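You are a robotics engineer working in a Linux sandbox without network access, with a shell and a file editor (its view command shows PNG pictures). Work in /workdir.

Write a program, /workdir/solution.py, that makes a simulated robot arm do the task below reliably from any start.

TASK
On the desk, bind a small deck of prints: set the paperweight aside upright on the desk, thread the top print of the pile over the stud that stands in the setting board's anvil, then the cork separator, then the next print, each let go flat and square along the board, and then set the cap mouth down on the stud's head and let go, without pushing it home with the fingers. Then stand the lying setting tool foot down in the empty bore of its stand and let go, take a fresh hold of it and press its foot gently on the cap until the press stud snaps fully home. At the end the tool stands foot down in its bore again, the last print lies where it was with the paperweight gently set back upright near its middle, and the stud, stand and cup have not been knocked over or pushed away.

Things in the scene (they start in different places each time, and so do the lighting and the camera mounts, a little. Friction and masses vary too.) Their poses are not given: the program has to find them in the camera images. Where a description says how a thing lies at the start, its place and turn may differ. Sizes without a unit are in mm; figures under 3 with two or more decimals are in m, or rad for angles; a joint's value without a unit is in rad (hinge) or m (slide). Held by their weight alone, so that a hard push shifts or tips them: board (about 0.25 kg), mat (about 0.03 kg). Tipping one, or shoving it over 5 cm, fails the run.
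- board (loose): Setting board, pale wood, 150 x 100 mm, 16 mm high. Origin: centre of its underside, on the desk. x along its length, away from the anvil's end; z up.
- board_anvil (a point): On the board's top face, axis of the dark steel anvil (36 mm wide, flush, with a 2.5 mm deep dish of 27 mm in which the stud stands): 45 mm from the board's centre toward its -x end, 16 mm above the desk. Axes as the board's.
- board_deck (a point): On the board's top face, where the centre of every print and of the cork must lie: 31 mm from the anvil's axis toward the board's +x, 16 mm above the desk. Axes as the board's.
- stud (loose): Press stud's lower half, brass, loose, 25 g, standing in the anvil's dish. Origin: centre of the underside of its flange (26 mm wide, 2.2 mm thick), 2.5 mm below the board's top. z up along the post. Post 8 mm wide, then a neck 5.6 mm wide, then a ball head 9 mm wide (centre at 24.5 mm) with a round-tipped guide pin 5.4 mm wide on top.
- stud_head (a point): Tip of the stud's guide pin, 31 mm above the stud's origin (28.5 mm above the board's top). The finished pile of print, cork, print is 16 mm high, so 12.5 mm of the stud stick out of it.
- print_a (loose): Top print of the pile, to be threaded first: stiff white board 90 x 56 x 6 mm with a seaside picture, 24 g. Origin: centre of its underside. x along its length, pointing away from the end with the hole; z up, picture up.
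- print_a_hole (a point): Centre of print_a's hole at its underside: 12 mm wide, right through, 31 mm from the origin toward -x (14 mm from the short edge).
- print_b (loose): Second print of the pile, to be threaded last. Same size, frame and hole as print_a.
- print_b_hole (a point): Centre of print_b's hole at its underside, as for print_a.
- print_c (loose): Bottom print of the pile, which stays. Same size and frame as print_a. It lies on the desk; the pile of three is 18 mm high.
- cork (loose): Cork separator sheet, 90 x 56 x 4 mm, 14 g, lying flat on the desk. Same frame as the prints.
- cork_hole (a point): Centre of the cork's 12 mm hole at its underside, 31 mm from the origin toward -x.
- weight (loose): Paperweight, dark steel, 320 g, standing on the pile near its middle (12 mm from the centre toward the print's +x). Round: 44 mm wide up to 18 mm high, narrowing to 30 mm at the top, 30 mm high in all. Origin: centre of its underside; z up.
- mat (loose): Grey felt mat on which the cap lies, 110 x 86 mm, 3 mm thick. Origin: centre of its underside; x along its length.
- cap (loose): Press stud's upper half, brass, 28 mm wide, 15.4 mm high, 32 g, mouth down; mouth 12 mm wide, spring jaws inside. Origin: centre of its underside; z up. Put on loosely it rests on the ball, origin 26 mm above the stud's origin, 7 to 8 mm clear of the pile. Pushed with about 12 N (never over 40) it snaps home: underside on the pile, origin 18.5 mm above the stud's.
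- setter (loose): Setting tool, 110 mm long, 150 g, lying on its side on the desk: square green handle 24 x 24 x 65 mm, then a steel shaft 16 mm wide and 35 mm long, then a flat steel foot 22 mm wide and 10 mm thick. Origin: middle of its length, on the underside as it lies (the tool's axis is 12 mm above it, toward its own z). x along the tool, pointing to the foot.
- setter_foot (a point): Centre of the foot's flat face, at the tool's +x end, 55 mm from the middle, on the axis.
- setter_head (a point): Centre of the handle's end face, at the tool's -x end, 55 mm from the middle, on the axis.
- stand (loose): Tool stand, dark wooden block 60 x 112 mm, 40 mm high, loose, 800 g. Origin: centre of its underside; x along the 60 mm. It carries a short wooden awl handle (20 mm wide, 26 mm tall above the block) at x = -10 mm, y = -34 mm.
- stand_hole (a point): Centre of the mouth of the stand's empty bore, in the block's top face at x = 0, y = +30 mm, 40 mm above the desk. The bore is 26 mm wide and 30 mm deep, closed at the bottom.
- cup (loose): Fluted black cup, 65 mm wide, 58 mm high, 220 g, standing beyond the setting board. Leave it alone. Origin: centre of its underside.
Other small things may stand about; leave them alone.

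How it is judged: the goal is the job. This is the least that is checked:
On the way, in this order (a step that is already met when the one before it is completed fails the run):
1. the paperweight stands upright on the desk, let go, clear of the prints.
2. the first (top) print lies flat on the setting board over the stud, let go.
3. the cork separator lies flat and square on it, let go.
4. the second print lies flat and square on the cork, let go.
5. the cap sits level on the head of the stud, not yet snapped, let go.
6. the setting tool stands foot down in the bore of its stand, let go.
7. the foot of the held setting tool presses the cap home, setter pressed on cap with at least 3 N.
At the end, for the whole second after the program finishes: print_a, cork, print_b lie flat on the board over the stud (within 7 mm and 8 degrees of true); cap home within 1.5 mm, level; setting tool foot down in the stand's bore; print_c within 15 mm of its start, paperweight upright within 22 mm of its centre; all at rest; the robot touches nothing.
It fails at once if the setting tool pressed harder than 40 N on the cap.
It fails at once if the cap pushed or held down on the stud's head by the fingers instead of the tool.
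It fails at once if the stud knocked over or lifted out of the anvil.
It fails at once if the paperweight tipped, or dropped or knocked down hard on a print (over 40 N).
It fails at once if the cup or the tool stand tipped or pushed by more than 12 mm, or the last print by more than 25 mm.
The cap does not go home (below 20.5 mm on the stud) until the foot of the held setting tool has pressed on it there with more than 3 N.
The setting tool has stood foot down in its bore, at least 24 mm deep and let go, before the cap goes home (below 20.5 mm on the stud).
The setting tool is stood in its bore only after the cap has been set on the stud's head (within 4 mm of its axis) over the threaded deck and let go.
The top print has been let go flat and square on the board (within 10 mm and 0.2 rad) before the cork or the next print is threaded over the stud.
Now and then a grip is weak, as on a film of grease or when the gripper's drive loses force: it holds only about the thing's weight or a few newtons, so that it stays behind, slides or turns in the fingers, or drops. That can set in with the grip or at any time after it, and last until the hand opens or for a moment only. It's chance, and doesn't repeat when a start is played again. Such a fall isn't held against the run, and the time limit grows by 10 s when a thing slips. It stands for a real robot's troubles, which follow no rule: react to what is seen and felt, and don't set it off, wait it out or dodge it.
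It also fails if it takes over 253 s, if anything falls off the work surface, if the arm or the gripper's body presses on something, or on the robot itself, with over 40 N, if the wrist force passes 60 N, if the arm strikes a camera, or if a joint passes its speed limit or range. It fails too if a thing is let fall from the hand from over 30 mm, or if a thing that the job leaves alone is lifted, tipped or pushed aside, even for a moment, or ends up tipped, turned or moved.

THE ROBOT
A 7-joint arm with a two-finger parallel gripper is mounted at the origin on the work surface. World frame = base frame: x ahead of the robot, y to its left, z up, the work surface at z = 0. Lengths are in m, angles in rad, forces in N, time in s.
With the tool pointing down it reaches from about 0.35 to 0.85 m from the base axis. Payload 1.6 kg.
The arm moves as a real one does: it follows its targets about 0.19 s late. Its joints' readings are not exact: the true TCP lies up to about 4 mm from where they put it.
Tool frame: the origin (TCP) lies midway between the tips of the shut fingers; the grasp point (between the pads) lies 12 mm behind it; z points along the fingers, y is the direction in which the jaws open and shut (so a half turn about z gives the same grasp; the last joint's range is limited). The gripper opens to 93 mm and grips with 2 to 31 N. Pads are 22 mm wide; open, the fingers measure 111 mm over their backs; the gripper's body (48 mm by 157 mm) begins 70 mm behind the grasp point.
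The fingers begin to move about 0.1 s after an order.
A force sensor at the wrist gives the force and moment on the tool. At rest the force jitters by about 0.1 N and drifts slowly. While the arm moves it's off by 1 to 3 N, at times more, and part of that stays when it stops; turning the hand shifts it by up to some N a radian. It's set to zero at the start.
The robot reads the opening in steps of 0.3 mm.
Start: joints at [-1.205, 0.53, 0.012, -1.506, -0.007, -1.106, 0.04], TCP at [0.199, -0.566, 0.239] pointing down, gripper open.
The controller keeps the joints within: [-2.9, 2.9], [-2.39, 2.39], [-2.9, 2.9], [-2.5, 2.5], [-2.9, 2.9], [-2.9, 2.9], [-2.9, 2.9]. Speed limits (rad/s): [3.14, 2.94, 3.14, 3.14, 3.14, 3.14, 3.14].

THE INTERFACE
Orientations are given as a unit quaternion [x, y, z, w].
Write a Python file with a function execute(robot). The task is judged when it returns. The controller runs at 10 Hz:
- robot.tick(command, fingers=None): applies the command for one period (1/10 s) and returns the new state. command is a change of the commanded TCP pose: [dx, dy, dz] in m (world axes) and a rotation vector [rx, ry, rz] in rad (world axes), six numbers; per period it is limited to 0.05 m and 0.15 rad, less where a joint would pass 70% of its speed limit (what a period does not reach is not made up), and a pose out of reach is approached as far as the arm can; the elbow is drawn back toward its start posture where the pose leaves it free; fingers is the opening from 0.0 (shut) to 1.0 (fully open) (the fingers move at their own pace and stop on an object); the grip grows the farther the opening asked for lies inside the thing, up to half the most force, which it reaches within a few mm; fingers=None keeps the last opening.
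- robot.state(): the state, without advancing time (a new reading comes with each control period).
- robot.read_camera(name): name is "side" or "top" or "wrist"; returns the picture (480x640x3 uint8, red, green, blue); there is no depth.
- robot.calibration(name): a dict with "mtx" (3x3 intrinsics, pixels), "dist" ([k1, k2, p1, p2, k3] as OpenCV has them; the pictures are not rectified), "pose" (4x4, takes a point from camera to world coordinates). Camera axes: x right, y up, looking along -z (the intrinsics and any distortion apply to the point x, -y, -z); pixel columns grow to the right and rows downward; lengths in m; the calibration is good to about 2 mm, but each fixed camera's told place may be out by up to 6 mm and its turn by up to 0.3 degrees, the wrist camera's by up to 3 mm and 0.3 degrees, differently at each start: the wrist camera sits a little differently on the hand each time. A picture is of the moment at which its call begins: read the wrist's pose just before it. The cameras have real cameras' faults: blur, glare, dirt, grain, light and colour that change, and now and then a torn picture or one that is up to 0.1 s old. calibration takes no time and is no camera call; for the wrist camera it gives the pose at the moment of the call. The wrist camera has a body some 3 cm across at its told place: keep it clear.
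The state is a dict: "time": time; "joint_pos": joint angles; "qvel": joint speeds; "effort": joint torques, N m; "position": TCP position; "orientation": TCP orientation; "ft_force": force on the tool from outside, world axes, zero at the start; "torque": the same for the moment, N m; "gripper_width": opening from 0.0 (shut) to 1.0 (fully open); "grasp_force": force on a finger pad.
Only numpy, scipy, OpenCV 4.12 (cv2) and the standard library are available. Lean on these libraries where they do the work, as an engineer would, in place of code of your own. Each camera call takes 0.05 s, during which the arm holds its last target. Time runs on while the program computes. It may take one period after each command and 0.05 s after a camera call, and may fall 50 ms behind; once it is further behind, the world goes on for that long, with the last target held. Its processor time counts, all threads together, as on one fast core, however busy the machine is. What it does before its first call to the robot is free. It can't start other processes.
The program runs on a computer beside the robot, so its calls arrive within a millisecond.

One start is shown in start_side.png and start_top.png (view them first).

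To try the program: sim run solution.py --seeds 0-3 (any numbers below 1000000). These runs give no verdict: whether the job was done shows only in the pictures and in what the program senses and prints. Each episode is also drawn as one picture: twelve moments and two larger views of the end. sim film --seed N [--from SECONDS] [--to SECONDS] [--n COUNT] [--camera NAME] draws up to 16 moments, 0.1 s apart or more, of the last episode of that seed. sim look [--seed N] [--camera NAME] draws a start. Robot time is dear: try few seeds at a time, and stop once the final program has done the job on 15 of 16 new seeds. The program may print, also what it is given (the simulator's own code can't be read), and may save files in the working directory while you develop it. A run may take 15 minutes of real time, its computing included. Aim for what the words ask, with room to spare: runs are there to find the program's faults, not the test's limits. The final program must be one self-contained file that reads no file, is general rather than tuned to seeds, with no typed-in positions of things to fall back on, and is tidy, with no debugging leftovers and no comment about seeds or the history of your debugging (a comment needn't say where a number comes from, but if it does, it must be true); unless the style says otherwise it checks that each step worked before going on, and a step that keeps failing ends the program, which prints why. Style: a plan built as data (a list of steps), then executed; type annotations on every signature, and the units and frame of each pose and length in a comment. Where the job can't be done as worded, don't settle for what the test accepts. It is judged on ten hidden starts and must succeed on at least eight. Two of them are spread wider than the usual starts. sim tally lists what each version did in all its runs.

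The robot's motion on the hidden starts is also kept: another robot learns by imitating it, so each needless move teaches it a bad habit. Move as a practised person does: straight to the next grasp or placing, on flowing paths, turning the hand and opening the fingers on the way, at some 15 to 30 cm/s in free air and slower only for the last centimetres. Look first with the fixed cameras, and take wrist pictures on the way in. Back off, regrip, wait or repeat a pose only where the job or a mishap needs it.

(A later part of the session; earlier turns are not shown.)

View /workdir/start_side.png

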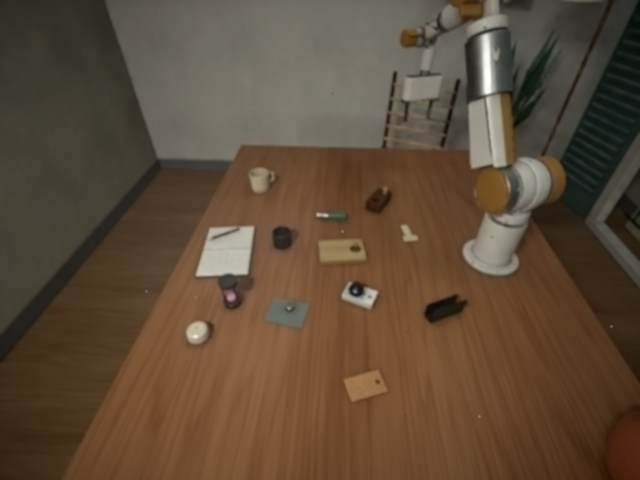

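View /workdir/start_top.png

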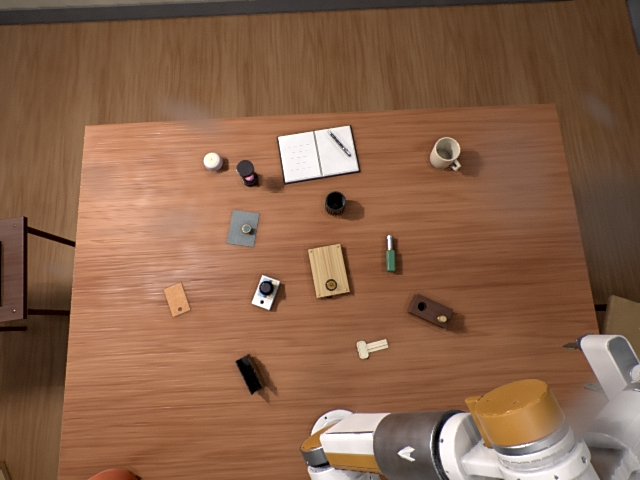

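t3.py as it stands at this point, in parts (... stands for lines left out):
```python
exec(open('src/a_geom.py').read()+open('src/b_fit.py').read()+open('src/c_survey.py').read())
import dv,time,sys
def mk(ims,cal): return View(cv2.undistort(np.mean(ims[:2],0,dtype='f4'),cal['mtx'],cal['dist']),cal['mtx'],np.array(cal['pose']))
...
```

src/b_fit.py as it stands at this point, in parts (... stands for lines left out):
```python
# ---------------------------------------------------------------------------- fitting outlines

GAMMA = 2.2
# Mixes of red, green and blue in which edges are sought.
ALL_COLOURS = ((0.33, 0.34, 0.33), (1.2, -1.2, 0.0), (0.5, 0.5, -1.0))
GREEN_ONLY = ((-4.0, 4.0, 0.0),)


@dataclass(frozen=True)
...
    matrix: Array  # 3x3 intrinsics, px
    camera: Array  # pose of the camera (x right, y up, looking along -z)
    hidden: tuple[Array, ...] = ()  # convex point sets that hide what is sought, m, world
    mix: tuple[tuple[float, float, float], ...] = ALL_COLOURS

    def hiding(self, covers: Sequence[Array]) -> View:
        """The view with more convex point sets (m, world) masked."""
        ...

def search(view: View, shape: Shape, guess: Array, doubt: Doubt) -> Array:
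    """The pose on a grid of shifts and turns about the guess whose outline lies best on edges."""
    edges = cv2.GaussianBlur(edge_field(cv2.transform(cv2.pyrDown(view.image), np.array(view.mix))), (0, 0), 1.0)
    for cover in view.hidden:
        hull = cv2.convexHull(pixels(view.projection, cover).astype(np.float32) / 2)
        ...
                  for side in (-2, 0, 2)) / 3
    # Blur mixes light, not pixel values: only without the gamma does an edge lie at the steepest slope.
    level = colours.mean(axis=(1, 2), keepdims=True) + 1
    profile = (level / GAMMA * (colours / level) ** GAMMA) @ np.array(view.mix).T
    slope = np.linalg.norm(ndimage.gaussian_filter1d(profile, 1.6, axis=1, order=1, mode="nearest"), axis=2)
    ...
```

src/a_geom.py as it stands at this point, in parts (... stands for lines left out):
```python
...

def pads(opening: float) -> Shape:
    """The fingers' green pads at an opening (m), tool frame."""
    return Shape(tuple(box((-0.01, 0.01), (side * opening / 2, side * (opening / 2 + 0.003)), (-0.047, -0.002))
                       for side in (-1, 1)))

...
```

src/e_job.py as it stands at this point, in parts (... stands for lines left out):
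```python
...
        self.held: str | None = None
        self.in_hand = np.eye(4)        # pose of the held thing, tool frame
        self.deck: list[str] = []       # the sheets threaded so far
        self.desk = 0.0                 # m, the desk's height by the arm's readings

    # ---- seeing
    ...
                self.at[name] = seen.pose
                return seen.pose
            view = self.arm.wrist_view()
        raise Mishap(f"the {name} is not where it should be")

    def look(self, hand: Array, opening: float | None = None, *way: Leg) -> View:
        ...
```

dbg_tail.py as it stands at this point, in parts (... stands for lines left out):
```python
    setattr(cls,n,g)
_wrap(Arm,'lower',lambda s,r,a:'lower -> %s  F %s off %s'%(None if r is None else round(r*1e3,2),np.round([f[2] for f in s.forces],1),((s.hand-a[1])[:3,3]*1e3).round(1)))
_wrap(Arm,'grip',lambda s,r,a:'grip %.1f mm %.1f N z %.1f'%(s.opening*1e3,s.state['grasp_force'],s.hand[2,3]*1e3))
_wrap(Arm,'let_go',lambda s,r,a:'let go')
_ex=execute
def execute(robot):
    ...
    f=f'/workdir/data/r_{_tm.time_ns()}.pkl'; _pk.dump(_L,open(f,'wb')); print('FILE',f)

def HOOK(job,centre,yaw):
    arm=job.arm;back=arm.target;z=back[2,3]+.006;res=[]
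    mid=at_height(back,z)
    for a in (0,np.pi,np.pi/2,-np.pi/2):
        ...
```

```bash
cd /workdir; python3 - <<'E'
s=open('src/b_fit.py').read()
s=s.replace('''# Mixes of red, green and blue in which edges are sought.
ALL_COLOURS = ((0.33, 0.34, 0.33), (1.2, -1.2, 0.0), (0.5, 0.5, -1.0))
GREEN_ONLY = ((-4.0, 4.0, 0.0),)
''','''# Edges are sought in lightness and two amplified colour differences, mixed from red, green and blue.
OPPONENT = np.array([[0.33, 0.34, 0.33], [1.2, -1.2, 0.0], [0.5, 0.5, -1.0]])
''').replace('''    mix: tuple[tuple[float, float, float], ...] = ALL_COLOURS
''','').replace("np.array(view.mix)","OPPONENT")
open('src/b_fit.py','w').write(s)
s=open('src/a_geom.py').read()
s=s.replace("(-0.047, -0.002)","(-0.0465, -0.0015)")
open('src/a_geom.py','w').write(s)
s=open('src/d_arm.py').read()
a=s.index('    def calibrate_mount')
s=s[:a]+'''    def calibrate_mount(self) -> None:
        """Find how the wrist camera sits on the hand from where it sees the finger pads."""
        view = self.picture("wrist", 2)
        seen = fit(view, pads(self.opening), self.hand, Doubt((0.003, 0.003, 0.003, 0.001, 0.001, 0.003), 0.005))
        if seen.support < 0.45:
            raise Mishap("the wrist camera does not show the finger pads")
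        self.mount = np.linalg.inv(seen.pose) @ view.camera

    def wrist_view(self) -> View:
        """A wrist picture, from the camera's true pose on the hand and with the fingers masked."""
        self.state = self.robot.state()
        hand = self.hand
        view = replace(self.picture("wrist"), camera=hand @ self.mount)
        return view.hiding([carry(hand, finger) for finger in fingers(self.opening)])


'''
s=s.replace("self.mount_error = np.eye(4)   # takes the wrist camera from its told to its true pose, tool frame","self.mount = np.eye(4)         # pose of the wrist camera, tool frame")
s=s.replace('''    opening: float | None = None  # m, ordered as the leg begins
''','''    opening: float | None = None  # m, ordered as the leg begins
    check: Callable[[], None] | None = None  # run in passing as the leg begins
''')
s=s.replace('''        for moment, target in zip(clock[len(BLEND) // 2:], path):
            for begin, leg in zip(times, legs):
                if leg.opening is not None and moment >= begin:
                    self.order = leg.opening
''','''        coming = list(zip(times, legs))
        for moment, target in zip(clock[len(BLEND) // 2:], path):
            while coming and moment >= coming[0][0]:
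                leg = coming.pop(0)[1]
                self.order = leg.opening or self.order
                if leg.check:
                    leg.check()
''')
s=s.replace("self.hand[2, 3] < floor + 0.0004)","self.hand[2, 3] < floor + 0.0002 + self.speed * PERIOD / 2)")
s=s.replace('''        self.gripped = self.opening
''','''        if self.state["grasp_force"] < 5:
            raise Mishap("the grip has no force")
        self.gripped = self.opening
''')
s=s.replace('''    def work_fingers''','''    def halt(self) -> None:
        """Stop where the hand is."""
        self.gripped = None
        self.tick(coordinates(self.hand))

    def work_fingers''').replace('''            self.tick(coordinates(self.hand))
            raise''','''            raise''')
open('src/d_arm.py','w').write(s)
E
cat > src/e_job.py <<'E'
# ---------------------------------------------------------------------------- the job

@dataclass(frozen=True)
class Thing:
    """Something that the wrist camera is to find."""
    shape: Shape
    height: float        # m, as it lies at the start
    width: float = 0.0   # m, between the pads
    round: bool = False  # round things show no heading, and are too small to show their distance


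THINGS = {
    "paperweight": Thing(WEIGHT, 0.030, 0.044, round=True),
    "top print": Thing(PRINT, PRINT_THICK, 0.056),
    "next print": Thing(PRINT, PRINT_THICK, 0.056),
    "last print": Thing(PRINT, PRINT_THICK, 0.056),
    "cork": Thing(CORK, CORK_THICK, 0.056),
    "cap": Thing(CAP, CAP_HIGH, 0.0278, round=True),
    "setter": Thing(SETTER, 0.024, 0.024),
    "board": Thing(BOARD, BOARD_TOP),
    "stand": Thing(STAND, 0.040),
    "mat": Thing(MAT, MAT_THICK),
}
PILE = ("last print", "next print", "top print")  # from the desk up

SURVEYED = Doubt((0.02, 0.02, 0.004, 0.002, 0.002, 0.2), reach=0.018, turn=0.14)  # by the fixed cameras
ROUND = Doubt((0.02, 0.02, 0.0002, 0.002, 0.002, 0.001), reach=0.018)
KNOWN = Doubt((0.001, 0.001, 0.0002, 0.001, 0.001, 0.01))  # seen or felt before at the same place
FIRM = Doubt((0.001, 0.0007, 0.0001, 0.001, 0.001, 0.01))  # in the fingers as it was taken
SHIFTED = Doubt((0.005, 0.0007, 0.003, 0.005, 0.1, 0.01))  # slid or turned between the pads
FALLEN = Doubt((0.02, 0.02, 0.008, 0.15, 0.15, 0.2), reach=0.006, turn=0.07)  # may lean on something
UPRIGHT = Doubt((0.001, 0.003, 0.003, 0.05, 0.02, 0.02), reach=0.004)  # the setter, standing in its bore

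CLEARANCE = 0.016    # m, between hand or load and whatever it passes over
GAP = 0.006          # m, between each open pad and the thing
SETTER_TILT = 0.44   # rad: the hand leans this far to take the lying setter, and its body clears the awl
TIP_CORNER = 0.0088  # m, from the TCP to a fingertip's corners, along the tool's x
PRESS_FORCE = 18.0   # N, well over the force at which the cap snaps
MOST_FORCE = 27.0    # N, at which pressing is given up


def tilt(frame: Array) -> float:
    """Angle between the frame's z axis and the upright (rad)."""
    return float(np.arccos(np.clip(frame[2, 2], -1, 1)))


def levelled(frame: Array, yaw: float | None = None) -> Array:
    """The pose without its tilt, turned to `yaw` (rad, world) if that is given."""
    return pose(*frame[:3, 3], yaw=heading(frame) if yaw is None else yaw)


class Job:
    """The skills that the plan calls on, and what is known of the desk."""

    def __init__(self, robot: Any) -> None:
        self.arm = Arm(robot)
        self.start = self.arm.hand
        self.at: dict[str, Array] = {}  # latest pose of each thing that is not in the hand
        self.desk = 0.0                 # m, the desk's height by the arm's readings
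        self.deck: list[str] = []       # the sheets threaded so far
        self.strays: set[str] = set()   # things that a mishap has left at an unknown place
        self.held: str | None = None
        self.in_hand = np.eye(4)        # pose of the held thing, tool frame
        self.taken_at = np.eye(4)       # pose of the TCP when it was taken

    # ---- knowing where things are

    def body(self, name: str) -> list[Array]:
        """The convex parts of a thing (m, world)."""
        shape = THINGS[name].shape
        frame = self.arm.hand @ self.in_hand if name == self.held else self.at[name]
        return [carry(frame, part) for part in shape.solids or shape.marks]

    def deck_top(self) -> float:
        """Height of what has been threaded so far (m, board frame)."""
        return BOARD_TOP + sum(THINGS[name].height for name in self.deck)

    def on_stud(self, z: float) -> Array:
        """Pose on the stud's axis at the height `z` (m, board frame), with the board's axes."""
        return self.at["board"] @ pose(x=ANVIL_X, z=z)

    def under(self, name: str, frame: Array) -> str | None:
        """The highest thing on which `name` would lie at the pose `frame`, or None for the bare desk."""
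        def beneath(other: str) -> bool:
            corners = np.float32(np.vstack(self.body(other))[:, :2])
            return cv2.pointPolygonTest(cv2.convexHull(corners), tuple(frame[:2, 3]), False) > 0

        bases = [other for other in (*PILE, "cork", "board", "stand", "mat") if other != name and beneath(other)]
        return max(bases, key=lambda other: self.at[other][2, 3] + THINGS[other].height, default=None)

    def grounded(self, name: str, frame: Array) -> Array:
        """The pose `frame`, at the height of whatever is under it."""
        base = self.under(name, frame)
        return at_height(frame, self.at[base][2, 3] + THINGS[base].height if base else self.desk)

    def find(self, name: str, guess: Array, doubt: Doubt, view: View, behind: Sequence[str] = ()) -> Array:
        """Fit a thing's pose in a wrist view, partly `behind` others; a bad picture is taken again."""
        covers = [part for other in behind for part in self.body(other)]
        for _ in range(3):
            seen = fit(view.hiding(covers), THINGS[name].shape, guess, doubt)
            if seen.support > 0.5:
                return seen.pose
            view = self.arm.wrist_view()
        raise Mishap(f"the {name} is not where it should be")

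    def locate(self, name: str, hover: Array, opening: float) -> Array:
        """Go to look at a thing from the TCP pose `hover` (its own frame), opening to `opening` (m)."""
        thing = THINGS[name]
        view = self.look_from(levelled(self.at[name]) @ hover, opening)
        doubt = ROUND if thing.round else FALLEN if tilt(self.at[name]) > 0.05 else SURVEYED
        try:
            self.at[name] = self.find(name, self.at[name], doubt, view)
        except Mishap:
            self.strays.add(name)
            raise
        return self.at[name]

    def seek(self, name: str) -> None:
        """If a mishap has moved the thing, search for it from high above the place where it was lost."""
        if name not in self.strays:
            return
        thing, lost = THINGS[name], levelled(self.at[name])
        view = self.look_from(at_height(lost, 0.16) @ pose(x=-0.015) @ DOWN, FULL_OPENING)
        wide = replace(ROUND if thing.round else FALLEN, reach=0.075, turn=0 if thing.round else 0.7)
        others = [other for other in (*PILE, "cork") if other != name and not thing.round]
        for _ in range(3):
            seen = max((fit(view, thing.shape, at_height(lost, self.desk + z), wide, (12, 8, 5, 3))
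                        for z in (0.0, 0.014, 0.028)), key=lambda trial: trial.support)
            mistaken = [other for other in others if apart(self.at[other], seen.pose) < 0.005
                        and seen.pose[2, 3] + thing.height < self.at[other][2, 3] + THINGS[other].height + 0.0025]
            if not mistaken:
                break
            view = view.hiding(self.body(mistaken[0]))
        if mistaken or seen.support < 0.5:
            raise Mishap(f"the {name} can't be found")
        found = seen.pose if tilt(seen.pose) > 0.08 else levelled(seen.pose)
        if name == "cap" and apart(found, self.on_stud(0)) < 0.008:
            found = self.find(name, self.on_stud(CAP_LOOSE), ROUND, view)
        elif thing.round:
            found = self.find(name, self.grounded(name, found), ROUND, view)
        self.at[name] = found
        self.strays.remove(name)

    def check_hold(self, view: View | None = None) -> None:
        """Measure how the held thing sits in the fingers, allowing for its having slid or turned."""
        shape = THINGS[self.held].shape
        view = view or self.arm.wrist_view()
        expected = self.arm.hand @ self.in_hand
        seen = fit(view, shape, expected, FIRM)
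        if seen.support < 0.7:
            view = self.arm.wrist_view()
            expected = self.arm.hand @ self.in_hand
            seen = fit(view, shape, expected, FIRM)
            loose = fit(view, shape, expected, SHIFTED, (12, 8, 5, 3))
            if loose.support > seen.support + 0.15:
                seen = loose
        if seen.support < 0.4:
            raise Mishap(f"the {self.held} has slid or turned in the fingers")
        self.in_hand = np.linalg.inv(self.arm.hand) @ seen.pose

    # ---- moving

    def hand_for(self, frame: Array) -> Array:
        """The TCP pose that puts the held thing at the pose `frame`."""
        return frame @ np.linalg.inv(self.in_hand)

    def safe_height(self, start: Array, goal: Array) -> float:
        """Lowest z (m, world) at which hand and load pass over everything between two TCP poses."""
        tall = [(self.at["cup"], 0.035, 0.058), (self.at["stand"], 0.064, 0.066),  # place, radius, top (m)
                (self.on_stud(0), 0.015, STUD_TIP if "cap" in self.waiting() else CAP_LOOSE + CAP_HIGH),
                (self.at["paperweight"], 0.022, self.at["paperweight"][2, 3] - self.desk + 0.03)]
        if self.held != "setter" and "setter" not in self.waiting():
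            tall.append((self.at["stand"] @ BORE, 0.017, 0.12))
        line = np.linspace(start[:2, 3], goal[:2, 3], 50)
        tops = [top for place, radius, top in tall
                if np.linalg.norm(line - place[:2, 3], axis=1).min() < radius + 0.07]
        load = self.arm.hand[2, 3] - np.vstack(self.body(self.held))[:, 2].min() if self.held else 0.0
        return self.desk + max(tops + [0.034]) + CLEARANCE + max(load, 0.0)

    def waiting(self) -> set[str]:
        """Which of the cap and the setter have not been put in their places yet."""
        places = {"cap": self.on_stud(0), "setter": self.at["stand"] @ BORE}
        return {name for name, place in places.items() if apart(self.at[name], place) > 0.02}

    def way_to(self, goal: Array, opening: float | None = None) -> list[Leg]:
        """Legs up, across and down to the TCP pose `goal`, opening to `opening` (m) once clear."""
        start = self.arm.target
        height = self.safe_height(start, goal)
        above_start, above_goal = (at_height(end, max(height, end[2, 3])) for end in (start, goal))
        if not self.held:
            return [Leg(above_start, BRISK), Leg(above_goal, opening=opening), Leg(goal, BRISK)]
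        # Halfway, a load that has slipped can still be kept from striking what it is carried to.
        halfway = pose(*(coordinates(above_start) + coordinates(above_goal)) / 2) @ DOWN
        return [Leg(above_start, BRISK), Leg(halfway), Leg(above_goal, check=self.check_hold), Leg(goal, BRISK)]

    def look_from(self, goal: Array, opening: float | None = None) -> View:
        """Go to the TCP pose `goal`, opening to `opening` (m) on the way, and take a wrist picture."""
        self.arm.move(*self.way_to(goal, opening))
        self.arm.settle()
        return self.arm.wrist_view()

    def reach_down(self, name: str, grasp: Array, rise: float, feel: bool) -> None:
        """Come down round a thing until the TCP is `rise` (m) above `grasp`, and grip it.

        At the TCP pose `grasp` the fingertips are level with the thing's underside. With `feel` they
        touch what it lies on first, which tells its height better than the picture.
        """
        thing = THINGS[name]
        way = [Leg(raised(grasp, thing.height + 0.014), BRISK), Leg(raised(grasp, 0.009), 0.1)]
        if feel:
            contact = self.arm.lower(way, grasp, beyond=0.005, margin=0.0025)
        else:
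            contact = self.arm.lower(way, raised(grasp, rise), margin=0.001)
            contact = None if contact is None else contact + rise
        if contact is not None:
            if contact > min(0.006, thing.height - 0.0005):
                raise Mishap(f"the fingers came down on something before they were round the {name}")
            self.at[name] = raised(self.at[name], contact)
            self.arm.hold_at(grasp[2, 3] + contact + rise)
        self.take(name)

    def take(self, name: str) -> None:
        """Grip the thing between the fingers."""
        self.strays.add(name)
        self.arm.grip(THINGS[name].width)
        self.strays.remove(name)
        self.held, self.taken_at = name, self.arm.hand
        self.in_hand = np.linalg.inv(self.arm.hand) @ self.at[name]

    def release(self, gap: float = GAP) -> View:
        """Let go, each pad backing off by `gap` (m), and take a wrist picture of the result."""
        name, self.held = self.held, None
        self.at[name] = self.arm.hand @ self.in_hand
        self.arm.let_go(2 * gap)
        return self.arm.wrist_view()

    def confirm(self, name: str, goal: Array, tolerance: float, view: View) -> None:
        """Check that a thing just let go lies within `tolerance` (m) of the pose `goal`, and square."""
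        self.strays.add(name)
        self.at[name] = self.find(name, goal, replace(KNOWN, reach=0.005), view)
        miss = np.linalg.inv(goal) @ self.at[name]
        if np.linalg.norm(miss[:2, 3]) > tolerance or abs(heading(miss)) > 0.07:
            raise Mishap(f"the {name} does not lie true")
        self.strays.remove(name)

    def recover(self) -> None:
        """After a mishap, get the hand empty and clear, and note what may have moved."""
        arm, name = self.arm, self.held
        grip = arm.gripped
        arm.halt()
        if name and arm.opening > grip - 0.004:
            arm.gripped = grip
            try:
                way = [replace(leg, check=None) for leg in self.way_to(raised(self.taken_at, 0.04))]
                arm.lower(way, self.taken_at, beyond=0.004)
            except Slipped:
                arm.halt()
        if name:
            self.at[name], self.held = arm.hand @ self.in_hand, None
            self.strays.add(name)
        if name or arm.order < arm.opening - 0.002:
            arm.let_go(2 * GAP)
        if arm.hand[2, 3] < 0.15:
            arm.move(Leg(raised(arm.target, 0.05), BRISK))

    # ---- the plan's skills

    def survey_desk(self) -> None:
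        """Calibrate the wrist camera and place everything roughly with the fixed cameras."""
        self.arm.calibrate_mount()
        top = self.arm.picture("top", 2)
        found = survey(top, self.arm.picture("side", 2))
        self.at = dict(found, parking=parking_place(top, found), cap=raised(found["cap"], MAT_THICK))
        self.note_pile(raised(found["pile"], 2 * PRINT_THICK))

    def note_pile(self, top: Array) -> None:
        """Place the prints and the paperweight from the top print's pose."""
        for depth, name in enumerate(reversed(PILE)):
            self.at[name] = raised(top, -depth * PRINT_THICK)
        self.at["paperweight"] = top @ pose(x=0.012, z=PRINT_THICK)
        self.desk = self.at["last print"][2, 3]

    def park_weight(self) -> None:
        """Take the paperweight off the pile and stand it on the desk."""
        if "paperweight" in self.strays:
            self.seek("paperweight")
        else:
            view = self.look_from(self.at["top print"] @ pose(x=-0.025, z=0.07) @ DOWN, 0.06)
            self.note_pile(self.find("top print", self.at["top print"], SURVEYED, view))
            self.at["paperweight"] = self.find("paperweight", self.at["paperweight"], ROUND, view)
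        self.shift_weight(at_height(self.at["parking"], self.desk))

    def return_weight(self) -> None:
        """Set the paperweight back on the last print and withdraw."""
        self.seek("paperweight")
        self.shift_weight(self.at["last print"] @ pose(x=0.004, z=PRINT_THICK))
        self.arm.move(Leg(raised(self.arm.target, 0.07), BRISK))

    def shift_weight(self, goal: Array) -> None:
        """Carry the paperweight, low over the pile, to the pose `goal` and set it down gently."""
        start = levelled(self.at["paperweight"])
        grasp = start @ pose(z=0.004) @ DOWN
        way = self.way_to(raised(grasp, 0.04), 0.06)
        if self.arm.lower([*way, Leg(raised(grasp, 0.008), BRISK)], grasp, margin=0.0) is not None:
            self.strays.add("paperweight")
            raise Mishap("the fingers came down on the paperweight")
        self.take("paperweight")
        goal = levelled(goal, heading(start))
        height = max(start[2, 3], goal[2, 3]) + 0.016
        way = [Leg(self.hand_for(at_height(start, height)), 0.06), Leg(self.hand_for(at_height(goal, height)), BRISK),
               Leg(self.hand_for(raised(goal, 0.008)), 0.08)]
        contact = self.arm.lower(way, self.hand_for(goal), beyond=0.006)
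        self.confirm("paperweight", goal, 0.008, self.release(0.008))

    def thread(self, name: str) -> None:
        """Take a sheet by its long edges and lay it over the stud, square along the board."""
        thing = THINGS[name]
        self.seek(name)
        # With the camera straight over the sheet, none of its side faces blurs its outline.
        lying = self.locate(name, pose(x=-0.035, z=thing.height + 0.055) @ DOWN, thing.width + 2 * GAP)
        if apart(lying @ pose(x=HOLE_X), self.on_stud(0)) < 0.004 and tilt(lying) < 0.05:
            threaded = lying[2, 3] < self.on_stud(self.deck_top())[2, 3] + 0.004
        else:
            threaded = False
        alone = self.under(name, lying) in (None, "board", "mat") and tilt(lying) < 0.05
        self.reach_down(name, lying @ pose(x=-0.008) @ DOWN, 0.0012 if alone else 0.0018, feel=alone)

        def over_stud(z: float) -> Array:
            return self.on_stud(z) @ pose(x=-HOLE_X)

        level = self.deck_top()
        if threaded:
            way = [Leg(self.hand_for(over_stud(level + 0.003)), GENTLE)]
        else:
            # The first time, the hand looks from farther along the board, so as to see its far end.
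            first = not self.deck
            hover = over_stud(STUD_TIP + CLEARANCE + 0.003) @ pose(x=0.024 * first)
            view = self.look_from(self.hand_for(hover))
            self.check_hold(view)
            self.at["board"] = self.find("board", self.at["board"], SURVEYED if first else KNOWN, view,
                                         behind=[name, *self.deck])
            way = [Leg(self.hand_for(over_stud(STUD_TIP + 0.008)), 0.08),
                   Leg(self.hand_for(over_stud(STUD_TIP + 0.002)), 0.025),
                   Leg(self.hand_for(over_stud(STUD_TIP - 0.008)), 0.035)]
        contact = self.arm.lower(way, self.hand_for(over_stud(level)), beyond=0.005)
        if contact is not None and contact > 0.006:
            raise Mishap(f"the {name} did not pass over the stud")
        if contact is not None and abs(contact) < 0.003:
            self.at["board"] = raised(self.at["board"], contact / 2)
        self.confirm(name, over_stud(level), 0.004, self.release())
        self.deck.append(name)

    def set_cap(self) -> None:
        """Take the cap and let it go a hair's breadth above its seat on the stud's head."""
        opening = THINGS["cap"].width + 2 * GAP
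        hover = pose(x=-0.02, z=0.065) @ DOWN
        yaw = heading(self.at["board"])
        if "cap" in self.strays:
            self.seek("cap")
            cap = self.locate("cap", hover, opening)
        else:
            view = self.look_from(levelled(self.at["cap"], yaw) @ hover, opening)
            self.at["mat"] = self.find("mat", self.at["mat"], SURVEYED, view)
            self.strays.add("cap")
            guess = at_height(levelled(self.at["cap"], yaw), self.at["mat"][2, 3] + MAT_THICK)
            cap = self.at["cap"] = self.find("cap", guess, ROUND, view)
        self.reach_down("cap", cap @ DOWN, 0.0012, feel="cap" in self.waiting())
        view = self.look_from(self.hand_for(self.on_stud(STUD_TIP + CLEARANCE)))
        self.check_hold(view)
        self.at["board"] = self.find("board", self.at["board"], KNOWN, view, behind=["cap", *self.deck])
        seat = self.hand_for(self.on_stud(CAP_LOOSE + 0.001))
        contact = self.arm.lower([Leg(raised(seat, 0.009), GENTLE), Leg(raised(seat, 0.004), 0.02)], seat, margin=0.004)
        if contact is not None and contact > 0.002:
            raise Mishap("the cap did not pass over the guide pin")
        self.confirm("cap", self.on_stud(CAP_LOOSE), 0.003, self.release())

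    def stand_setter(self) -> None:
        """Take the lying setter with a leaning hand, swing it foot down and stand it in the bore."""
        if "setter" in self.strays and self.seek_setter():
            return
        grasp = pose(x=-0.025, z=TIP_CORNER * np.sin(SETTER_TILT), pitch=-SETTER_TILT) @ DOWN  # setter frame
        self.at["setter"] = self.grounded("setter", self.at["setter"])
        lying = self.locate("setter", pose(x=-0.005, z=0.07) @ grasp, 0.024 + 2 * GAP + 0.002)
        lying = self.at["setter"] = self.grounded("setter", lying)
        self.reach_down("setter", lying @ grasp, 0.0015, feel=True)
        # It lay tipped over the handle's front edge onto its foot, which is slimmer than the handle.
        self.in_hand = self.in_hand @ pose(x=0.01, pitch=0.025) @ pose(x=-0.01)
        yaw = self.standing_yaw(heading(lying))
        # The stand shows best before the swing is finished, while the camera still looks down on it.
        glimpse = self.over_bore(yaw, 0.025, 0.036, lean=0.5)
        clear = at_height(self.arm.target, self.desk + 0.095)
        self.arm.move(Leg(clear, 0.2), Leg(glimpse, check=self.check_hold))
        self.arm.settle()
        self.put_in_bore(yaw, self.arm.wrist_view())

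    def standing_yaw(self, wanted: float) -> float:
        """The heading (rad, world) nearest `wanted` from which the nearly level hand can serve the bore."""
        bore = (self.at["stand"] @ BORE)[:2, 3]  # m, world
        yaws = np.arctan2(bore[1], bore[0]) + np.radians(np.arange(-80, 81, 5))
        back = np.c_[np.cos(yaws), np.sin(yaws)]
        wrist_reach = np.linalg.norm(bore + 0.29 * back, axis=1)
        camera_room = np.min([np.linalg.norm(bore + 0.155 * back - place[:2, 3], axis=1)
                              for place in (self.at["cup"], self.on_stud(0))], axis=0)
        cost = abs(yaws - wanted) + 30 * (wrist_reach - 0.78).clip(0) + 50 * (0.09 - camera_room).clip(0)
        return float(yaws[cost.argmin()])

    def over_bore(self, yaw: float, x: float, z: float, lean: float = 0.0, y: float = 0.0) -> Array:
        """TCP pose with the setter's foot at x, y, z (m, from the bore's mouth, turned to `yaw`).

        The tool leans by `lean` (rad) toward -x.
        """
        foot = levelled(self.at["stand"] @ BORE, yaw) @ pose(x, y, z, pitch=-lean)
        return self.hand_for(foot @ np.linalg.inv(FOOT))

    def put_in_bore(self, yaw: float, view: View) -> None:
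        """Stand the held setter in the bore that `view` shows, turned to `yaw` (rad, world), and let go."""
        self.check_hold(view)
        self.at["stand"] = self.find("stand", self.at["stand"], SURVEYED, view, behind=["setter"])
        # If the foot lands on the rim, the tries lie mostly along x, in which the camera judges worst.
        for x, y in ((0, 0), (0.003, 0), (-0.003, 0), (0.006, 0), (-0.006, 0), (0, 0.003), (0, -0.003)):
            way = [Leg(self.over_bore(yaw, x, 0.008, y=y), 0.1), Leg(self.over_bore(yaw, x, -0.004, y=y), 0.018)]
            contact = self.arm.lower(way, self.over_bore(yaw, x, -BORE_DEEP, y=y), beyond=0.008, margin=0.003)
            if contact is None or contact < 0.012:
                break
            self.arm.move(Leg(raised(self.arm.target, 0.004), GENTLE))
        else:
            raise Mishap("the setter does not go into the bore")
        HOOK(self, self.over_bore(yaw, 0, -0.02), yaw)
        self.release(0.011)

    def seek_setter(self) -> bool:
        """Find the setter after a mishap. True if it stands in its bore."""
        bore = self.at["stand"] @ BORE
        if apart(self.at["setter"], bore) < 0.06:
            foot = self.at["setter"] @ FOOT
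            standing = levelled(raised(bore, -BORE_DEEP), heading(foot)) @ np.linalg.inv(FOOT)
            view = self.look_from(standing @ FOOT @ pose(z=0.135) @ DOWN, 0.046)
            seen = fit(view, SETTER, standing, replace(UPRIGHT, reach=0.008))
            if seen.support > 0.55:
                self.at["setter"] = seen.pose
                self.strays.remove("setter")
                return True
        self.arm.move(Leg(at_height(self.arm.target, 0.17)), Leg(self.start))
        self.arm.settle()
        around = np.hypot(PLAN_X, PLAN_Y) < 0.85
        self.at["setter"] = spot([self.arm.picture("top", 2)], PATTERNS["setter"], around,
                                 np.radians(np.arange(-180, 180, 7.5)))
        self.strays.remove("setter")
        return False

    def press_cap(self) -> None:
        """Take the standing setter from above, press the cap home with it and put it back."""
        if "setter" in self.strays and not self.seek_setter():
            self.stand_setter()
        self.retake_setter()
        yaw = heading(self.at["setter"] @ FOOT)
        if "cap" not in self.deck:
            self.snap_cap(yaw)
        self.put_in_bore(yaw, self.look_from(self.over_bore(yaw, 0, 0.026 + CLEARANCE)))
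        self.check_standing(self.arm.wrist_view())

    def check_standing(self, view: View) -> Array:
        """Pose of the foot of the setter that stands in its bore, as `view` shows it."""
        foot = self.at["setter"] @ FOOT
        guess = at_height(levelled(foot), (self.at["stand"] @ BORE)[2, 3] - BORE_DEEP)
        self.strays.add("setter")
        self.at["setter"] = self.find("setter", guess @ np.linalg.inv(FOOT), UPRIGHT, view)
        self.strays.remove("setter")
        return self.at["setter"] @ FOOT

    def retake_setter(self) -> None:
        """Swing the open hand upright round the standing setter's handle, and grip it."""
        hold = pose(z=0.08) @ DOWN  # pose of the TCP, foot frame
        self.arm.move(Leg(levelled(self.at["setter"] @ FOOT) @ hold, BRISK, opening=0.046))
        self.arm.settle()
        grasp = self.check_standing(self.arm.wrist_view()) @ hold
        if apart(grasp, self.arm.hand) > 0.0015:
            self.arm.move(Leg(grasp, GENTLE))
        self.take("setter")

    def snap_cap(self, yaw: float) -> None:
        """Press the held setter's foot, turned to `yaw` (rad, world), on the cap until it is home."""
        def foot_on(z: float) -> Array:
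            return self.hand_for(levelled(self.on_stud(z + CAP_HIGH), yaw) @ np.linalg.inv(FOOT))

        arm = self.arm
        view = self.look_from(foot_on(CAP_LOOSE + CLEARANCE))
        self.check_hold(view)
        self.at["board"] = self.find("board", self.at["board"], KNOWN, view, behind=["setter", *self.deck])
        rest = np.median(arm.forces, axis=0)[2]  # N
        arm.lower([], foot_on(CAP_LOOSE), beyond=0.001, margin=0.003)
        home = foot_on(CAP_HOME)[2, 3]  # m, world z of the TCP
        for _ in range(60):
            push, left = arm.force[2] - rest, arm.hand[2, 3] - home
            if push > PRESS_FORCE and left < 0.003:
                arm.hold_at(arm.hand[2, 3] + 0.0005)
                self.deck.append("cap")
                return
            if push > MOST_FORCE or left < -0.006:
                break
            arm.hold_at(arm.targets[-1][2] - (0.001 if push < 9 else 0.0003))
        raise Mishap("the cap did not snap home" if left > 0 else "the setter slid up between the fingers")


# ---------------------------------------------------------------------------- the plan

@dataclass(frozen=True)
class Step:
    """One step of the job. Its skill checks the result and raises a Mishap if it is not right."""
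    purpose: str
    skill: Callable[..., None]
    arguments: tuple[str, ...] = ()


PLAN = [
    Step("survey the desk", Job.survey_desk),
    Step("set the paperweight aside", Job.park_weight),
    Step("thread the top print", Job.thread, ("top print",)),
    Step("thread the cork", Job.thread, ("cork",)),
    Step("thread the next print", Job.thread, ("next print",)),
    Step("set the cap on the stud", Job.set_cap),
    Step("stand the setting tool in its bore", Job.stand_setter),
    Step("press the cap home and put the tool back", Job.press_cap),
    Step("set the paperweight back", Job.return_weight),
]
TRIES = 4


def execute(robot: Any) -> None:
    """Carry out the plan; a step that fails every try ends the program."""
    cv2.setNumThreads(1)
    job = Job(robot)
    for step in PLAN:
        for attempt in range(TRIES):
            try:
                if attempt:
                    job.recover()
                step.skill(job, *step.arguments)
                break
            except Mishap as mishap:
                print(f"{job.arm.state['time']:.1f} s, {step.purpose}: {mishap}")
        else:
            print(f"Stopped: could not {step.purpose} in {TRIES} tries.")
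            return
    print(f"Done in {job.arm.state['time']:.1f} s.")
E
python3 - <<'E'
s=open('/workdir/dbg_tail.py').read()
s=s.replace("    arm=job.arm;back","    if 'cap' in job.deck: return\n    arm=job.arm;back")
s=s.replace("_wrap(Arm,'let_go'","_wrap(Job,'check_hold',lambda s,r,a:'   in hand %s'%(s.in_hand[:3,3]*1e3).round(1))\n_wrap(Arm,'let_go'")
open('/workdir/dbg_tail.py','w').write(s)
E
./go.sh 2-3; python3 show.py 3 0 100
```

```text
seed 2: ran (54.28 s, 3.98 s of it while the program computed)
  peaks (forces smoothed over 0.04 s; joint_speed as a share of its limit): {'wrist_N': 41.16, 'joint_speed': 0.17}
  printed:
    27.5 s, thread the cork: the cork is not where it should be
    36.0 s, thread the cork: the cork is not where it should be
    44.6 s, thread the cork: the cork is not where it should be
    52.8 s, thread the cork: the cork does not lie true
    Stopped: could not thread the cork in 4 tries.
       0.0 fit other   sup 0.71 at [ 197.8 -564.3  237.9] d [-2.   1.1  0.6] rot [-0.  0.  0.]
       5.9 fit PRINT   sup 0.96 at [635.8 129.6  13. ] d [-7.  -5.4  1. ] rot [-0.  -0.1  0.8]
       5.9 fit WEIGHT  sup 0.88 at [647.7 126.6  19. ] d [ 0.3 -0.  -0.1] rot [-0.  0. -0.]
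       7.2 lower -> None  F [-0.5  0.3  0.1  0.   0.1] off [ 0.1 -0.  -0.5]
       7.5 grip 43.0 mm 15.5 N z 22.9
       9.9 lower -> 0.12  F [-2.9 -2.7 -2.6  2.7  2.3] off [ 0.4 -0.   0.1]
      10.3 let go
      10.3 fit WEIGHT  sup 0.62 at [655.8 235.2   1.1] d [-0.2  0.2  0.1] rot [ 0.  -0.  -0.1]
      11.9 fit PRINT   sup 0.97 at [636.3 129.7  14. ] d [0.5 0.2 0.9] rot [-0.  -0.  -0.1]
      13.3 lower -> None  F [ 0.2 -0.  -0.3  0.4  0.1] off [ 0.2 -0.5 -0. ]
      13.6 grip 55.3 mm 15.5 N z 15.7
      14.4 fit PRINT   sup 0.68 at [614.8 105.1  59.5] d [-1.5  0.1 -0. ] rot [-0. -0.  0.]
      14.4 fit PRINT   sup 0.65 at [608.2  96.7  61. ] d [-1.5  0.1 -0. ] rot [-0. -0.  0.]
      14.4 fit PRINT   sup 0.79 at [608.6  96.7  60.8] d [-1.2  0.2 -0.2] rot [ 0.  -1.8 -0. ]
      14.4    in hand [ 6.3 -0.2  1.8]
      15.6 fit PRINT   sup 0.71 at [517.5 -15.8  63.2] d [ 0.   0.  -0.1] rot [-0. -0.  0.]
      15.6    in hand [ 6.3 -0.3  1.8]
      15.6 fit BOARD   sup 0.94 at [501.  -18.9  -4.5] d [-6.4 -6.8 -4.5] rot [ 0.  -0.1 -3.9]
      17.4 lower -> 4.79  F [-0.4 -0.2 -0.3 24.7 36.8] off [-0.2  0.1  4.7]
      17.8 let go
      17.8 fit PRINT   sup 0.51 at [486.2 -16.1  11.8] d [-0.9 -2.1  0.3] rot [-0.   0.   0.5]
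      20.7 fit CORK    sup 0.98 at [457.8 407.4   0.9] d [-5.6 -5.4  0.9] rot [-0.  -0.  -3.6]
      22.1 lower -> 1.86  F [ 0.4 -0.1  0.1 10.6 13.3] off [0.4 0.6 1.8]
      22.5 grip 54.6 mm 15.5 N z 3.7
      23.9 fit CORK    sup 0.63 at [469.6 243.4  62. ] d [-0.4  0.7  0. ] rot [-0.  -0.  -0.7]
      23.9 fit CORK    sup 0.62 at [470.4 230.5  62. ] d [-0.5  0.7  0. ] rot [-0.  -0.  -0.8]
      23.9 fit CORK    sup 0.74 at [470.6 230.4  62.1] d [-0.3  0.6  0.2] rot [-0.1 -1.7 -0.5]
      23.9    in hand [ 7.4 -0.5  0.9]
      25.5 fit CORK    sup 0.71 at [487.8 -12.2  59. ] d [ 0.6 -0.2  0. ] rot [-0.   0.   0.4]
      25.5    in hand [ 8.  -0.4  0.9]
      25.5 fit BOARD   sup 0.53 at [501.2 -18.4  -4.6] d [-0.   0.6 -0.1] rot [0.  0.  0.3]
      26.9 lower -> 4.99  F [-0.2  0.2 -0.4 32.5 34.4] off [-0.  -0.   4.7]
      27.3 let go
      27.3 fit CORK    sup 0.28 at [485.2 -18.3  17.4] d [-1.1 -5.   0. ] rot [-0.  0. -0.]
      27.3 fit CORK    sup 0.31 at [483.8 -17.7  17.6] d [-2.7 -4.9  0.2] rot [-0.  -0.   0.3]
      27.3 fit CORK    sup 0.30 at [483.7 -17.7  17.5] d [-2.7 -4.9  0.2] rot [-0.  -0.   0.2]
      29.6 fit CORK    sup 0.57 at [476.8 -38.2   5. ] d [ -2.7 -26.5   4. ] rot [-3.4 -5.3  1.4]
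      29.6 fit CORK    sup 0.96 at [483.4 -18.   22.4] d [-2.9 -5.3  7.4] rot [-1.5  3.3  1.5]
      29.6 fit CORK    sup 0.96 at [483.4 -18.   22.5] d [-2.9 -5.3 -6.5] rot [-1.5  3.3  1.5]
      31.3 fit CORK    sup 0.78 at [484.2 -17.9  24.5] d [0.7 0.4 2.1] rot [0.  0.1 0.4]
      32.7 lower -> None  F [-0.5  0.2  0.1  0.1 -0.1] off [ 0.1  0.1 -0.3]
      33.0 grip 54.6 mm 15.5 N z 26.0
      33.4 fit CORK    sup 0.67 at [483.5 -17.3  34.2] d [-0.4  0.1  0. ] rot [-0.   0.  -0.2]
      33.4 fit CORK    sup 0.68 at [483.9 -16.9  38.5] d [-0.6  0.3  0.1] rot [-0.   0.  -0.2]
      33.4 fit CORK    sup 0.71 at [483.7 -17.   38.1] d [-0.7  0.1 -0.3] rot [-0.1  1.3 -0.4]
      33.4    in hand [ 7.4 -0.5  1.4]
      34.0 fit CORK    sup 0.65 at [487.7 -13.8  58.5] d [0.5 0.  0.1] rot [-0.   0.1 -0.3]
      34.0 fit CORK    sup 0.63 at [487.7 -13.7  58.6] d [0.5 0.  0.1] rot [-0.   0.1 -0.3]
      34.0 fit CORK    sup 0.75 at [488.1 -13.9  60.3] d [ 1.  -0.   1.8] rot [-0.1  1.2 -0.1]
      34.0    in hand [ 7.9 -0.5  1.3]
      34.0 fit BOARD   sup 0.53 at [501.  -19.   -4.8] d [ 0.  -0.6 -0.1] rot [0.  0.  0.3]
      35.5 lower -> 5.65  F [-0.3 -0.4 -0.1 36.1 37.7] off [-0.1 -0.2  5.4]
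      35.9 let go
      35.9 fit CORK    sup 0.40 at [481.6 -18.   17.3] d [-4.7 -5.2  0.1] rot [-0.   0.  -0.9]
      35.9 fit CORK    sup 0.39 at [493.  -13.8  16.8] d [ 4.8  2.4 -0.4] rot [ 0.  -0.  -1.6]
      35.9 fit CORK    sup 0.37 at [492.8 -13.9  17. ] d [ 4.7  2.2 -0.3] rot [ 0.  -0.  -1.6]
      38.1 fit CORK    sup 0.69 at [525.7 -55.1   1.2] d [ 48.9 -26.4   0.2] rot [-2.9  5.9 -1.2]
      38.1 fit CORK    sup 0.85 at [487.1 -18.2  23. ] d [ 0.7 -3.5  8. ] rot [-3.5  1.9 -1.7]
      38.1 fit CORK    sup 0.85 at [487.1 -18.2  23.1] d [ 0.7 -3.5 -5.9] rot [-3.7  1.9 -1.7]
      39.9 fit CORK    sup 0.72 at [487.6 -17.8  24.6] d [0.3 0.6 1.6] rot [-0.   0.1  0.2]
      41.3 lower -> None  F [-0.1 -0.6 -0.2 -0.   0.2] off [ 0.1  0.  -0.3]
      41.6 grip 54.6 mm 15.5 N z 26.1
      42.0 fit CORK    sup 0.77 at [486.7 -17.5  34.3] d [-0.6  0.4 -0. ] rot [-0.   0.   0.1]
      42.0    in hand [ 7.5 -0.4  1.4]
      42.5 fit CORK    sup 0.66 at [487.5 -14.4  58.3] d [0.4 0.1 0.1] rot [-0.   0.  -0.4]
      42.5 fit CORK    sup 0.68 at [487.4 -14.4  58.3] d [0.3 0.1 0.1] rot [-0.   0.  -0.4]
      42.5 fit CORK    sup 0.77 at [487.9 -14.5  59.8] d [0.9 0.2 1.6] rot [-0.2  0.8 -0.5]
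      42.5    in hand [ 7.8 -0.5  1.4]
      42.5 fit BOARD   sup 0.54 at [501.5 -19.1  -4.9] d [ 0.5  0.  -0.1] rot [0. 0. 0.]
      44.0 lower -> 5.88  F [ 0.1  0.7  1.1 38.1 39.9] off [-0.1 -0.2  5.6]
      44.4 let go
      44.4 fit CORK    sup 0.45 at [484.8 -17.8  17.1] d [-2.2 -4.1  0. ] rot [0.  0.  0.6]
      44.4 fit CORK    sup 0.46 at [484.7 -17.9  17.1] d [-2.3 -4.1  0. ] rot [0.  0.  0.5]
      44.4 fit CORK    sup 0.43 at [484.5 -18.   17.1] d [-2.5 -4.3  0. ] rot [0.  0.  0.4]
      46.6 fit CORK    sup 0.56 at [489.6 -22.3  17.5] d [ 3.8 -6.6 16.5] rot [ -0.1 -13.4   2. ]
      46.6 fit CORK    sup 0.84 at [484.9 -19.4  24. ] d [-1.5 -5.3  8.9] rot [ 0.2  2.9 -0.6]
      46.6 fit CORK    sup 0.84 at [484.9 -19.4  24.1] d [-1.5 -5.3 -4.9] rot [-0.1  3.  -0.6]
      48.3 fit CORK    sup 0.89 at [485.5 -19.5  24.8] d [0.6 0.1 0.8] rot [-0.   0.1  0.3]
      49.6 lower -> None  F [-0.2 -0.5 -0.5  0.1  0.2] off [ 0.1  0.  -0.2]
      49.9 grip 54.6 mm 15.5 N z 26.3
      50.3 fit CORK    sup 0.72 at [485.2 -19.4  34.5] d [-0.   0.3 -0. ] rot [-0.   0.  -0.3]
      50.3    in hand [ 8.  -0.2  1.5]
      50.9 fit CORK    sup 0.64 at [488.2 -14.4  58. ] d [0.1 0.3 0.1] rot [-0.   0.1 -0.3]
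      50.9 fit CORK    sup 0.63 at [488.1 -14.3  58.1] d [0.1 0.3 0.1] rot [-0.   0.1 -0.3]
      50.9 fit CORK    sup 0.78 at [488.6 -14.4  59.7] d [0.6 0.3 1.7] rot [-0.1  1.3 -0.4]
      50.9    in hand [ 8.1 -0.4  1.4]
      50.9 fit BOARD   sup 0.85 at [501.6 -18.8  -5.2] d [-0.   0.3 -0.3] rot [0. 0. 0.]
      52.4 lower -> 5.66  F [ 0.3  0.1  2.6 22.6 41.5] off [ 0.  -0.2  5.3]
      52.8 let go
      52.8 fit CORK    sup 0.51 at [486.  -18.   16.7] d [-1.  -4.  -0.1] rot [ 0.  -0.   1.2]
seed 3: ran (80.38 s, 0.73 s of it while the program computed)
  peaks (forces smoothed over 0.04 s; joint_speed as a share of its limit): {'wrist_N': 22.94, 'joint_speed': 0.38}
  printed:
    Done in 79.1 s.
       0.0 fit other   sup 0.82 at [ 199.  -566.4  239.6] d [ 0.4  0.6 -1.1] rot [ 0.1 -0.  -0.2]
       4.9 fit PRINT   sup 0.95 at [510.  172.1  14.6] d [0.2 3.3 2.6] rot [-0.  -0.1  2.2]
       4.9 fit WEIGHT  sup 0.82 at [522.  169.3  20.5] d [ 0.2 -0.1 -0.1] rot [-0.  0.  0.]
       6.2 lower -> None  F [-0.9 -1.1 -0.2 -0.6 -0.2] off [ 0.1  0.  -0.3]
       6.5 grip 43.0 mm 15.5 N z 24.5
       8.8 lower -> 0.17  F [-3.8 -4.2 -4.3  0.2  0.4] off [0.3 0.  0.2]
       9.2 let go
       9.2 fit WEIGHT  sup 0.64 at [548.2 265.2   2.3] d [ 0.1  0.2 -0.2] rot [ 0.   0.  -0.1]
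      10.8 fit PRINT   sup 0.96 at [510.  172.3  14.6] d [-0.   0.1  0. ] rot [-0.  -0.1 -0.1]
      12.2 lower -> None  F [-0.8 -0.6 -0.7 -0.5 -0.4] off [ 0.2 -0.2 -0.1]
      12.5 grip 55.3 mm 15.5 N z 16.4
      13.3 fit PRINT   sup 0.67 at [507.2 141.9  61.1] d [-1.1  0.2 -0. ] rot [-0. -0.  0.]
      13.3 fit PRINT   sup 0.67 at [506.  131.6  62.6] d [-1.1  0.2 -0. ] rot [-0. -0.  0.]
      13.3 fit PRINT   sup 0.78 at [506.3 131.7  62.5] d [-0.8  0.3 -0.1] rot [-0.  -1.9 -0.1]
      13.3    in hand [ 6.7 -0.3  1.8]
      14.3 fit PRINT   sup 0.71 at [491.4   5.5  64.2] d [ 0.   0.1 -0.1] rot [-0. -0.  0.]
      14.3    in hand [ 6.7 -0.3  1.9]
      14.3 fit BOARD   sup 1.00 at [480.8   8.7   2. ] d [-1.2  4.7  2. ] rot [ 0.  -0.   3.4]
      16.5 lower -> -0.14  F [-0.8 -0.2 -0.3 10.4 11.5] off [-0.6 -0.1 -0.2]
      16.9 let go
      16.9 fit PRINT   sup 0.83 at [466.2   7.8  17.7] d [-0.6 -0.1 -0.3] rot [-0. -0.  0.]
      19.2 fit CORK    sup 1.00 at [676.  231.8   2.5] d [-1.   2.8  2.5] rot [-0.  -0.1 -1.3]
      20.7 lower -> 0.74  F [-0.4 -0.6 -0.5  1.1  7.4] off [0.6 0.2 0.7]
      21.1 grip 54.6 mm 15.5 N z 4.0
      22.2 fit CORK    sup 0.62 at [618.5 170.5  64.7] d [-0.7 -0.1 -0. ] rot [-0.  -0.  -0.2]
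      22.2 fit CORK    sup 0.67 at [609.7 161.3  64.9] d [-0.8  0.1 -0.1] rot [-0.  -0.1 -0.2]
      22.2 fit CORK    sup 0.81 at [610.  161.5  65.5] d [-0.4  0.3  0.5] rot [ 0.1 -1.9 -0.1]
      22.2    in hand [ 7.1 -0.1  0.9]
      23.7 fit CORK    sup 0.67 at [467.3   8.2  65.7] d [1.  0.4 0.2] rot [-0.  0.  0.]
      23.7 fit CORK    sup 0.70 at [467.2   8.2  65.8] d [1.  0.4 0.2] rot [-0.  0. -0.]
      23.7 fit CORK    sup 0.83 at [467.7   8.2  67.3] d [1.5 0.4 1.7] rot [-0.  -0.5  0. ]
      23.7    in hand [ 8.1 -0.5  0.7]
      23.7 fit BOARD   sup 1.00 at [481.2   8.7   2. ] d [ 0.3  0.  -0. ] rot [ 0. -0. -0.]
      25.7 lower -> -0.35  F [-0.3 -0.4 -0.8  5.9  7.3] off [-0.3 -0.1 -0.4]
      26.1 let go
      26.1 fit CORK    sup 0.88 at [466.3   7.6  23.5] d [-0.9 -0.3 -0.3] rot [-0.  -0.   0.1]
      27.8 fit PRINT   sup 0.96 at [510.  172.5   8.4] d [-0.1  0.3 -0.2] rot [-0.  -0.1 -0. ]
      29.2 lower -> None  F [-0.9 -0.6 -0.3 -0.3 -0.5] off [ 0.4  0.2 -0.7]
      29.5 grip 55.3 mm 15.5 N z 9.8
      30.3 fit PRINT   sup 0.74 at [504.4 149.4  59.4] d [-1.   0.2 -0. ] rot [-0.  -0.  -0.1]
      30.3    in hand [ 6.9 -0.2  1.5]
      31.3 fit PRINT   sup 0.75 at [467.4   9.2  66.3] d [0.6 0.1 0.2] rot [-0.  -0.   0.1]
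      31.3    in hand [ 7.5 -0.3  1.3]
      31.3 fit BOARD   sup 1.00 at [481.2   8.7   1.8] d [ 0. -0.  0.] rot [-0. -0.  0.]
      33.1 lower -> -0.19  F [-0.4 -0.3 -0.3  8.4  8.8] off [-0.3 -0.1 -0.2]
      33.5 let go
      33.5 fit PRINT   sup 0.95 at [466.5   7.8  27.3] d [-0.7 -0.1 -0.4] rot [-0.  -0.  -0.1]
      36.3 fit MAT     sup 1.00 at [465.  442.    1.8] d [2.1 2.4 1.8] rot [-0.   0.1 -3.4]
      36.3 fit CAP     sup 0.95 at [475.9 441.7   4.7] d [ 0.1  2.7 -0.1] rot [-0. -0. -0.]
      37.8 lower -> 1.1  F [-0.2 -0.3 -0.5  3.9  6. ] off [0.3 0.3 1. ]
      38.2 grip 27.6 mm 15.5 N z 6.4
      39.6 fit CAP     sup 0.88 at [461.4 274.5  63.4] d [0.  0.1 0. ] rot [-0.  0.  0.]
      39.6    in hand [ 0.2 -0.3  0.5]
      41.3 fit CAP     sup 0.89 at [435.4   6.   62.1] d [-0. -0.  0.] rot [-0.  0.  0.]
      41.3    in hand [ 0.2 -0.2  0.5]
      41.3 fit BOARD   sup 1.00 at [481.2   8.6   1.7] d [-0.  -0.1  0. ] rot [-0. -0. -0.]
      43.0 lower -> None  F [-0.6 -0.5 -0.8 -0.7 -0.9] off [-0.7 -0.1 -0.3]
      43.4 let go
      43.4 fit CAP     sup 0.83 at [436.    5.8  41.2] d [-0.2 -0.1  0. ] rot [0. 0. 0.]
      45.1 fit SETTER  sup 0.78 at [ 559.6 -134.1    1.6] d [-0.4 -0.1 -1. ] rot [-0. -0.  0.]
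      46.9 lower -> -0.58  F [-0.4 -0.2 -0.1  5.9  9. ] off [ 0.2 -0.3 -0.7]
      47.3 grip 23.8 mm 15.5 N z 6.6
      47.9 fit SETTER  sup 0.88 at [ 559.3 -134.    47.5] d [ 0.2  0.3 -0. ] rot [-0.  -0.  -0.6]
      47.9    in hand [21.3 -0.1 14.9]
      50.0 fit SETTER  sup 0.87 at [ 503.7 -275.7  119.7] d [-0.6  0.   0. ] rot [-0.  -0.   0.2]
      50.0    in hand [20.8 -0.2 14.6]
      50.0 fit STAND   sup 0.79 at [ 517.9 -296.3    3.2] d [0.3 2.7 3.2] rot [-0.2  0.2 -3.2]
      52.8 lower -> 0.51  F [-1.6 -1.5 -0.4  1.3  2.7] off [-0.1 -0.2  0.5]
      57.1 PROBE along 1.0 (gap 1.0) across 1.5 (gap 1.2)
      58.7 let go
      60.8 fit SETTER  sup 0.71 at [ 505.6 -272.9   67.8] d [ 0.2 -0.1 -0.1] rot [0.1 1.  0. ]
      61.2 grip 23.8 mm 15.5 N z 94.0
      62.4 fit SETTER  sup 0.79 at [ 481.3 -185.9  141.5] d [-1.4  0.3  0. ] rot [-0.  -0.  -0.7]
      62.4    in hand [-11.5  -0.2  24.8]
      63.7 fit SETTER  sup 0.71 at [425.9  -0.9 129.2] d [-0.   0.1 -0. ] rot [-0.  -0.  -0.3]
      63.7    in hand [-11.5  -0.3  24.7]
      63.7 fit BOARD   sup 1.00 at [480.6   8.5   1.6] d [-0.5 -0.1 -0.1] rot [-0. -0. -0.]
      64.9 lower -> 1.21  F [-1.6 -1.5 -1.2  2.5  5.8] off [ 0.1 -0.3  0.9]
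      67.0 fit SETTER  sup 0.87 at [448.4 -74.3 140.8] d [-0.1  0.4 -0. ] rot [0.  0.  0.7]
      67.0    in hand [-11.5  -0.7  24.6]
      68.3 fit SETTER  sup 0.86 at [ 505.4 -271.5  140.9] d [-0.1 -0.  -0. ] rot [-0.  -0.  -0.3]
      68.3    in hand [-11.5  -0.7  24.5]
      68.3 fit STAND   sup 0.70 at [ 517.8 -296.1    1.7] d [-0.1  0.2 -1.5] rot [ 0.  -0.  -0.4]
      70.5 lower -> 2.57  F [-1.6 -1.6 -1.7  5.8  7.4] off [ 0.  -0.1  2.6]
      71.0 let go
      71.0 fit SETTER  sup 0.78 at [ 504.1 -272.    68.3] d [-1.8  1.4 -1.2] rot [ 0.3  1.4 -0.9]
      75.1 lower -> None  F [-0.3 -0.2 -0.8 -0.6 -0.9] off [ 0.2  0.1 -0.3]
      75.4 grip 43.0 mm 15.5 N z 5.7
      77.7 lower -> -0.65  F [-4.  -4.  -4.2  1.7  5.3] off [ 0.   0.1 -0.7]
      78.1 let go
      78.1 fit WEIGHT  sup 0.57 at [513.6 171.4   8.3] d [-0.3  0.1 -0.3] rot [-0.   0.  -0.2]
seed 2 drawn, picture: /workdir/pics/film_33_2.png
seed 3 drawn, picture: /workdir/pics/film_33_3.png
2 run
```

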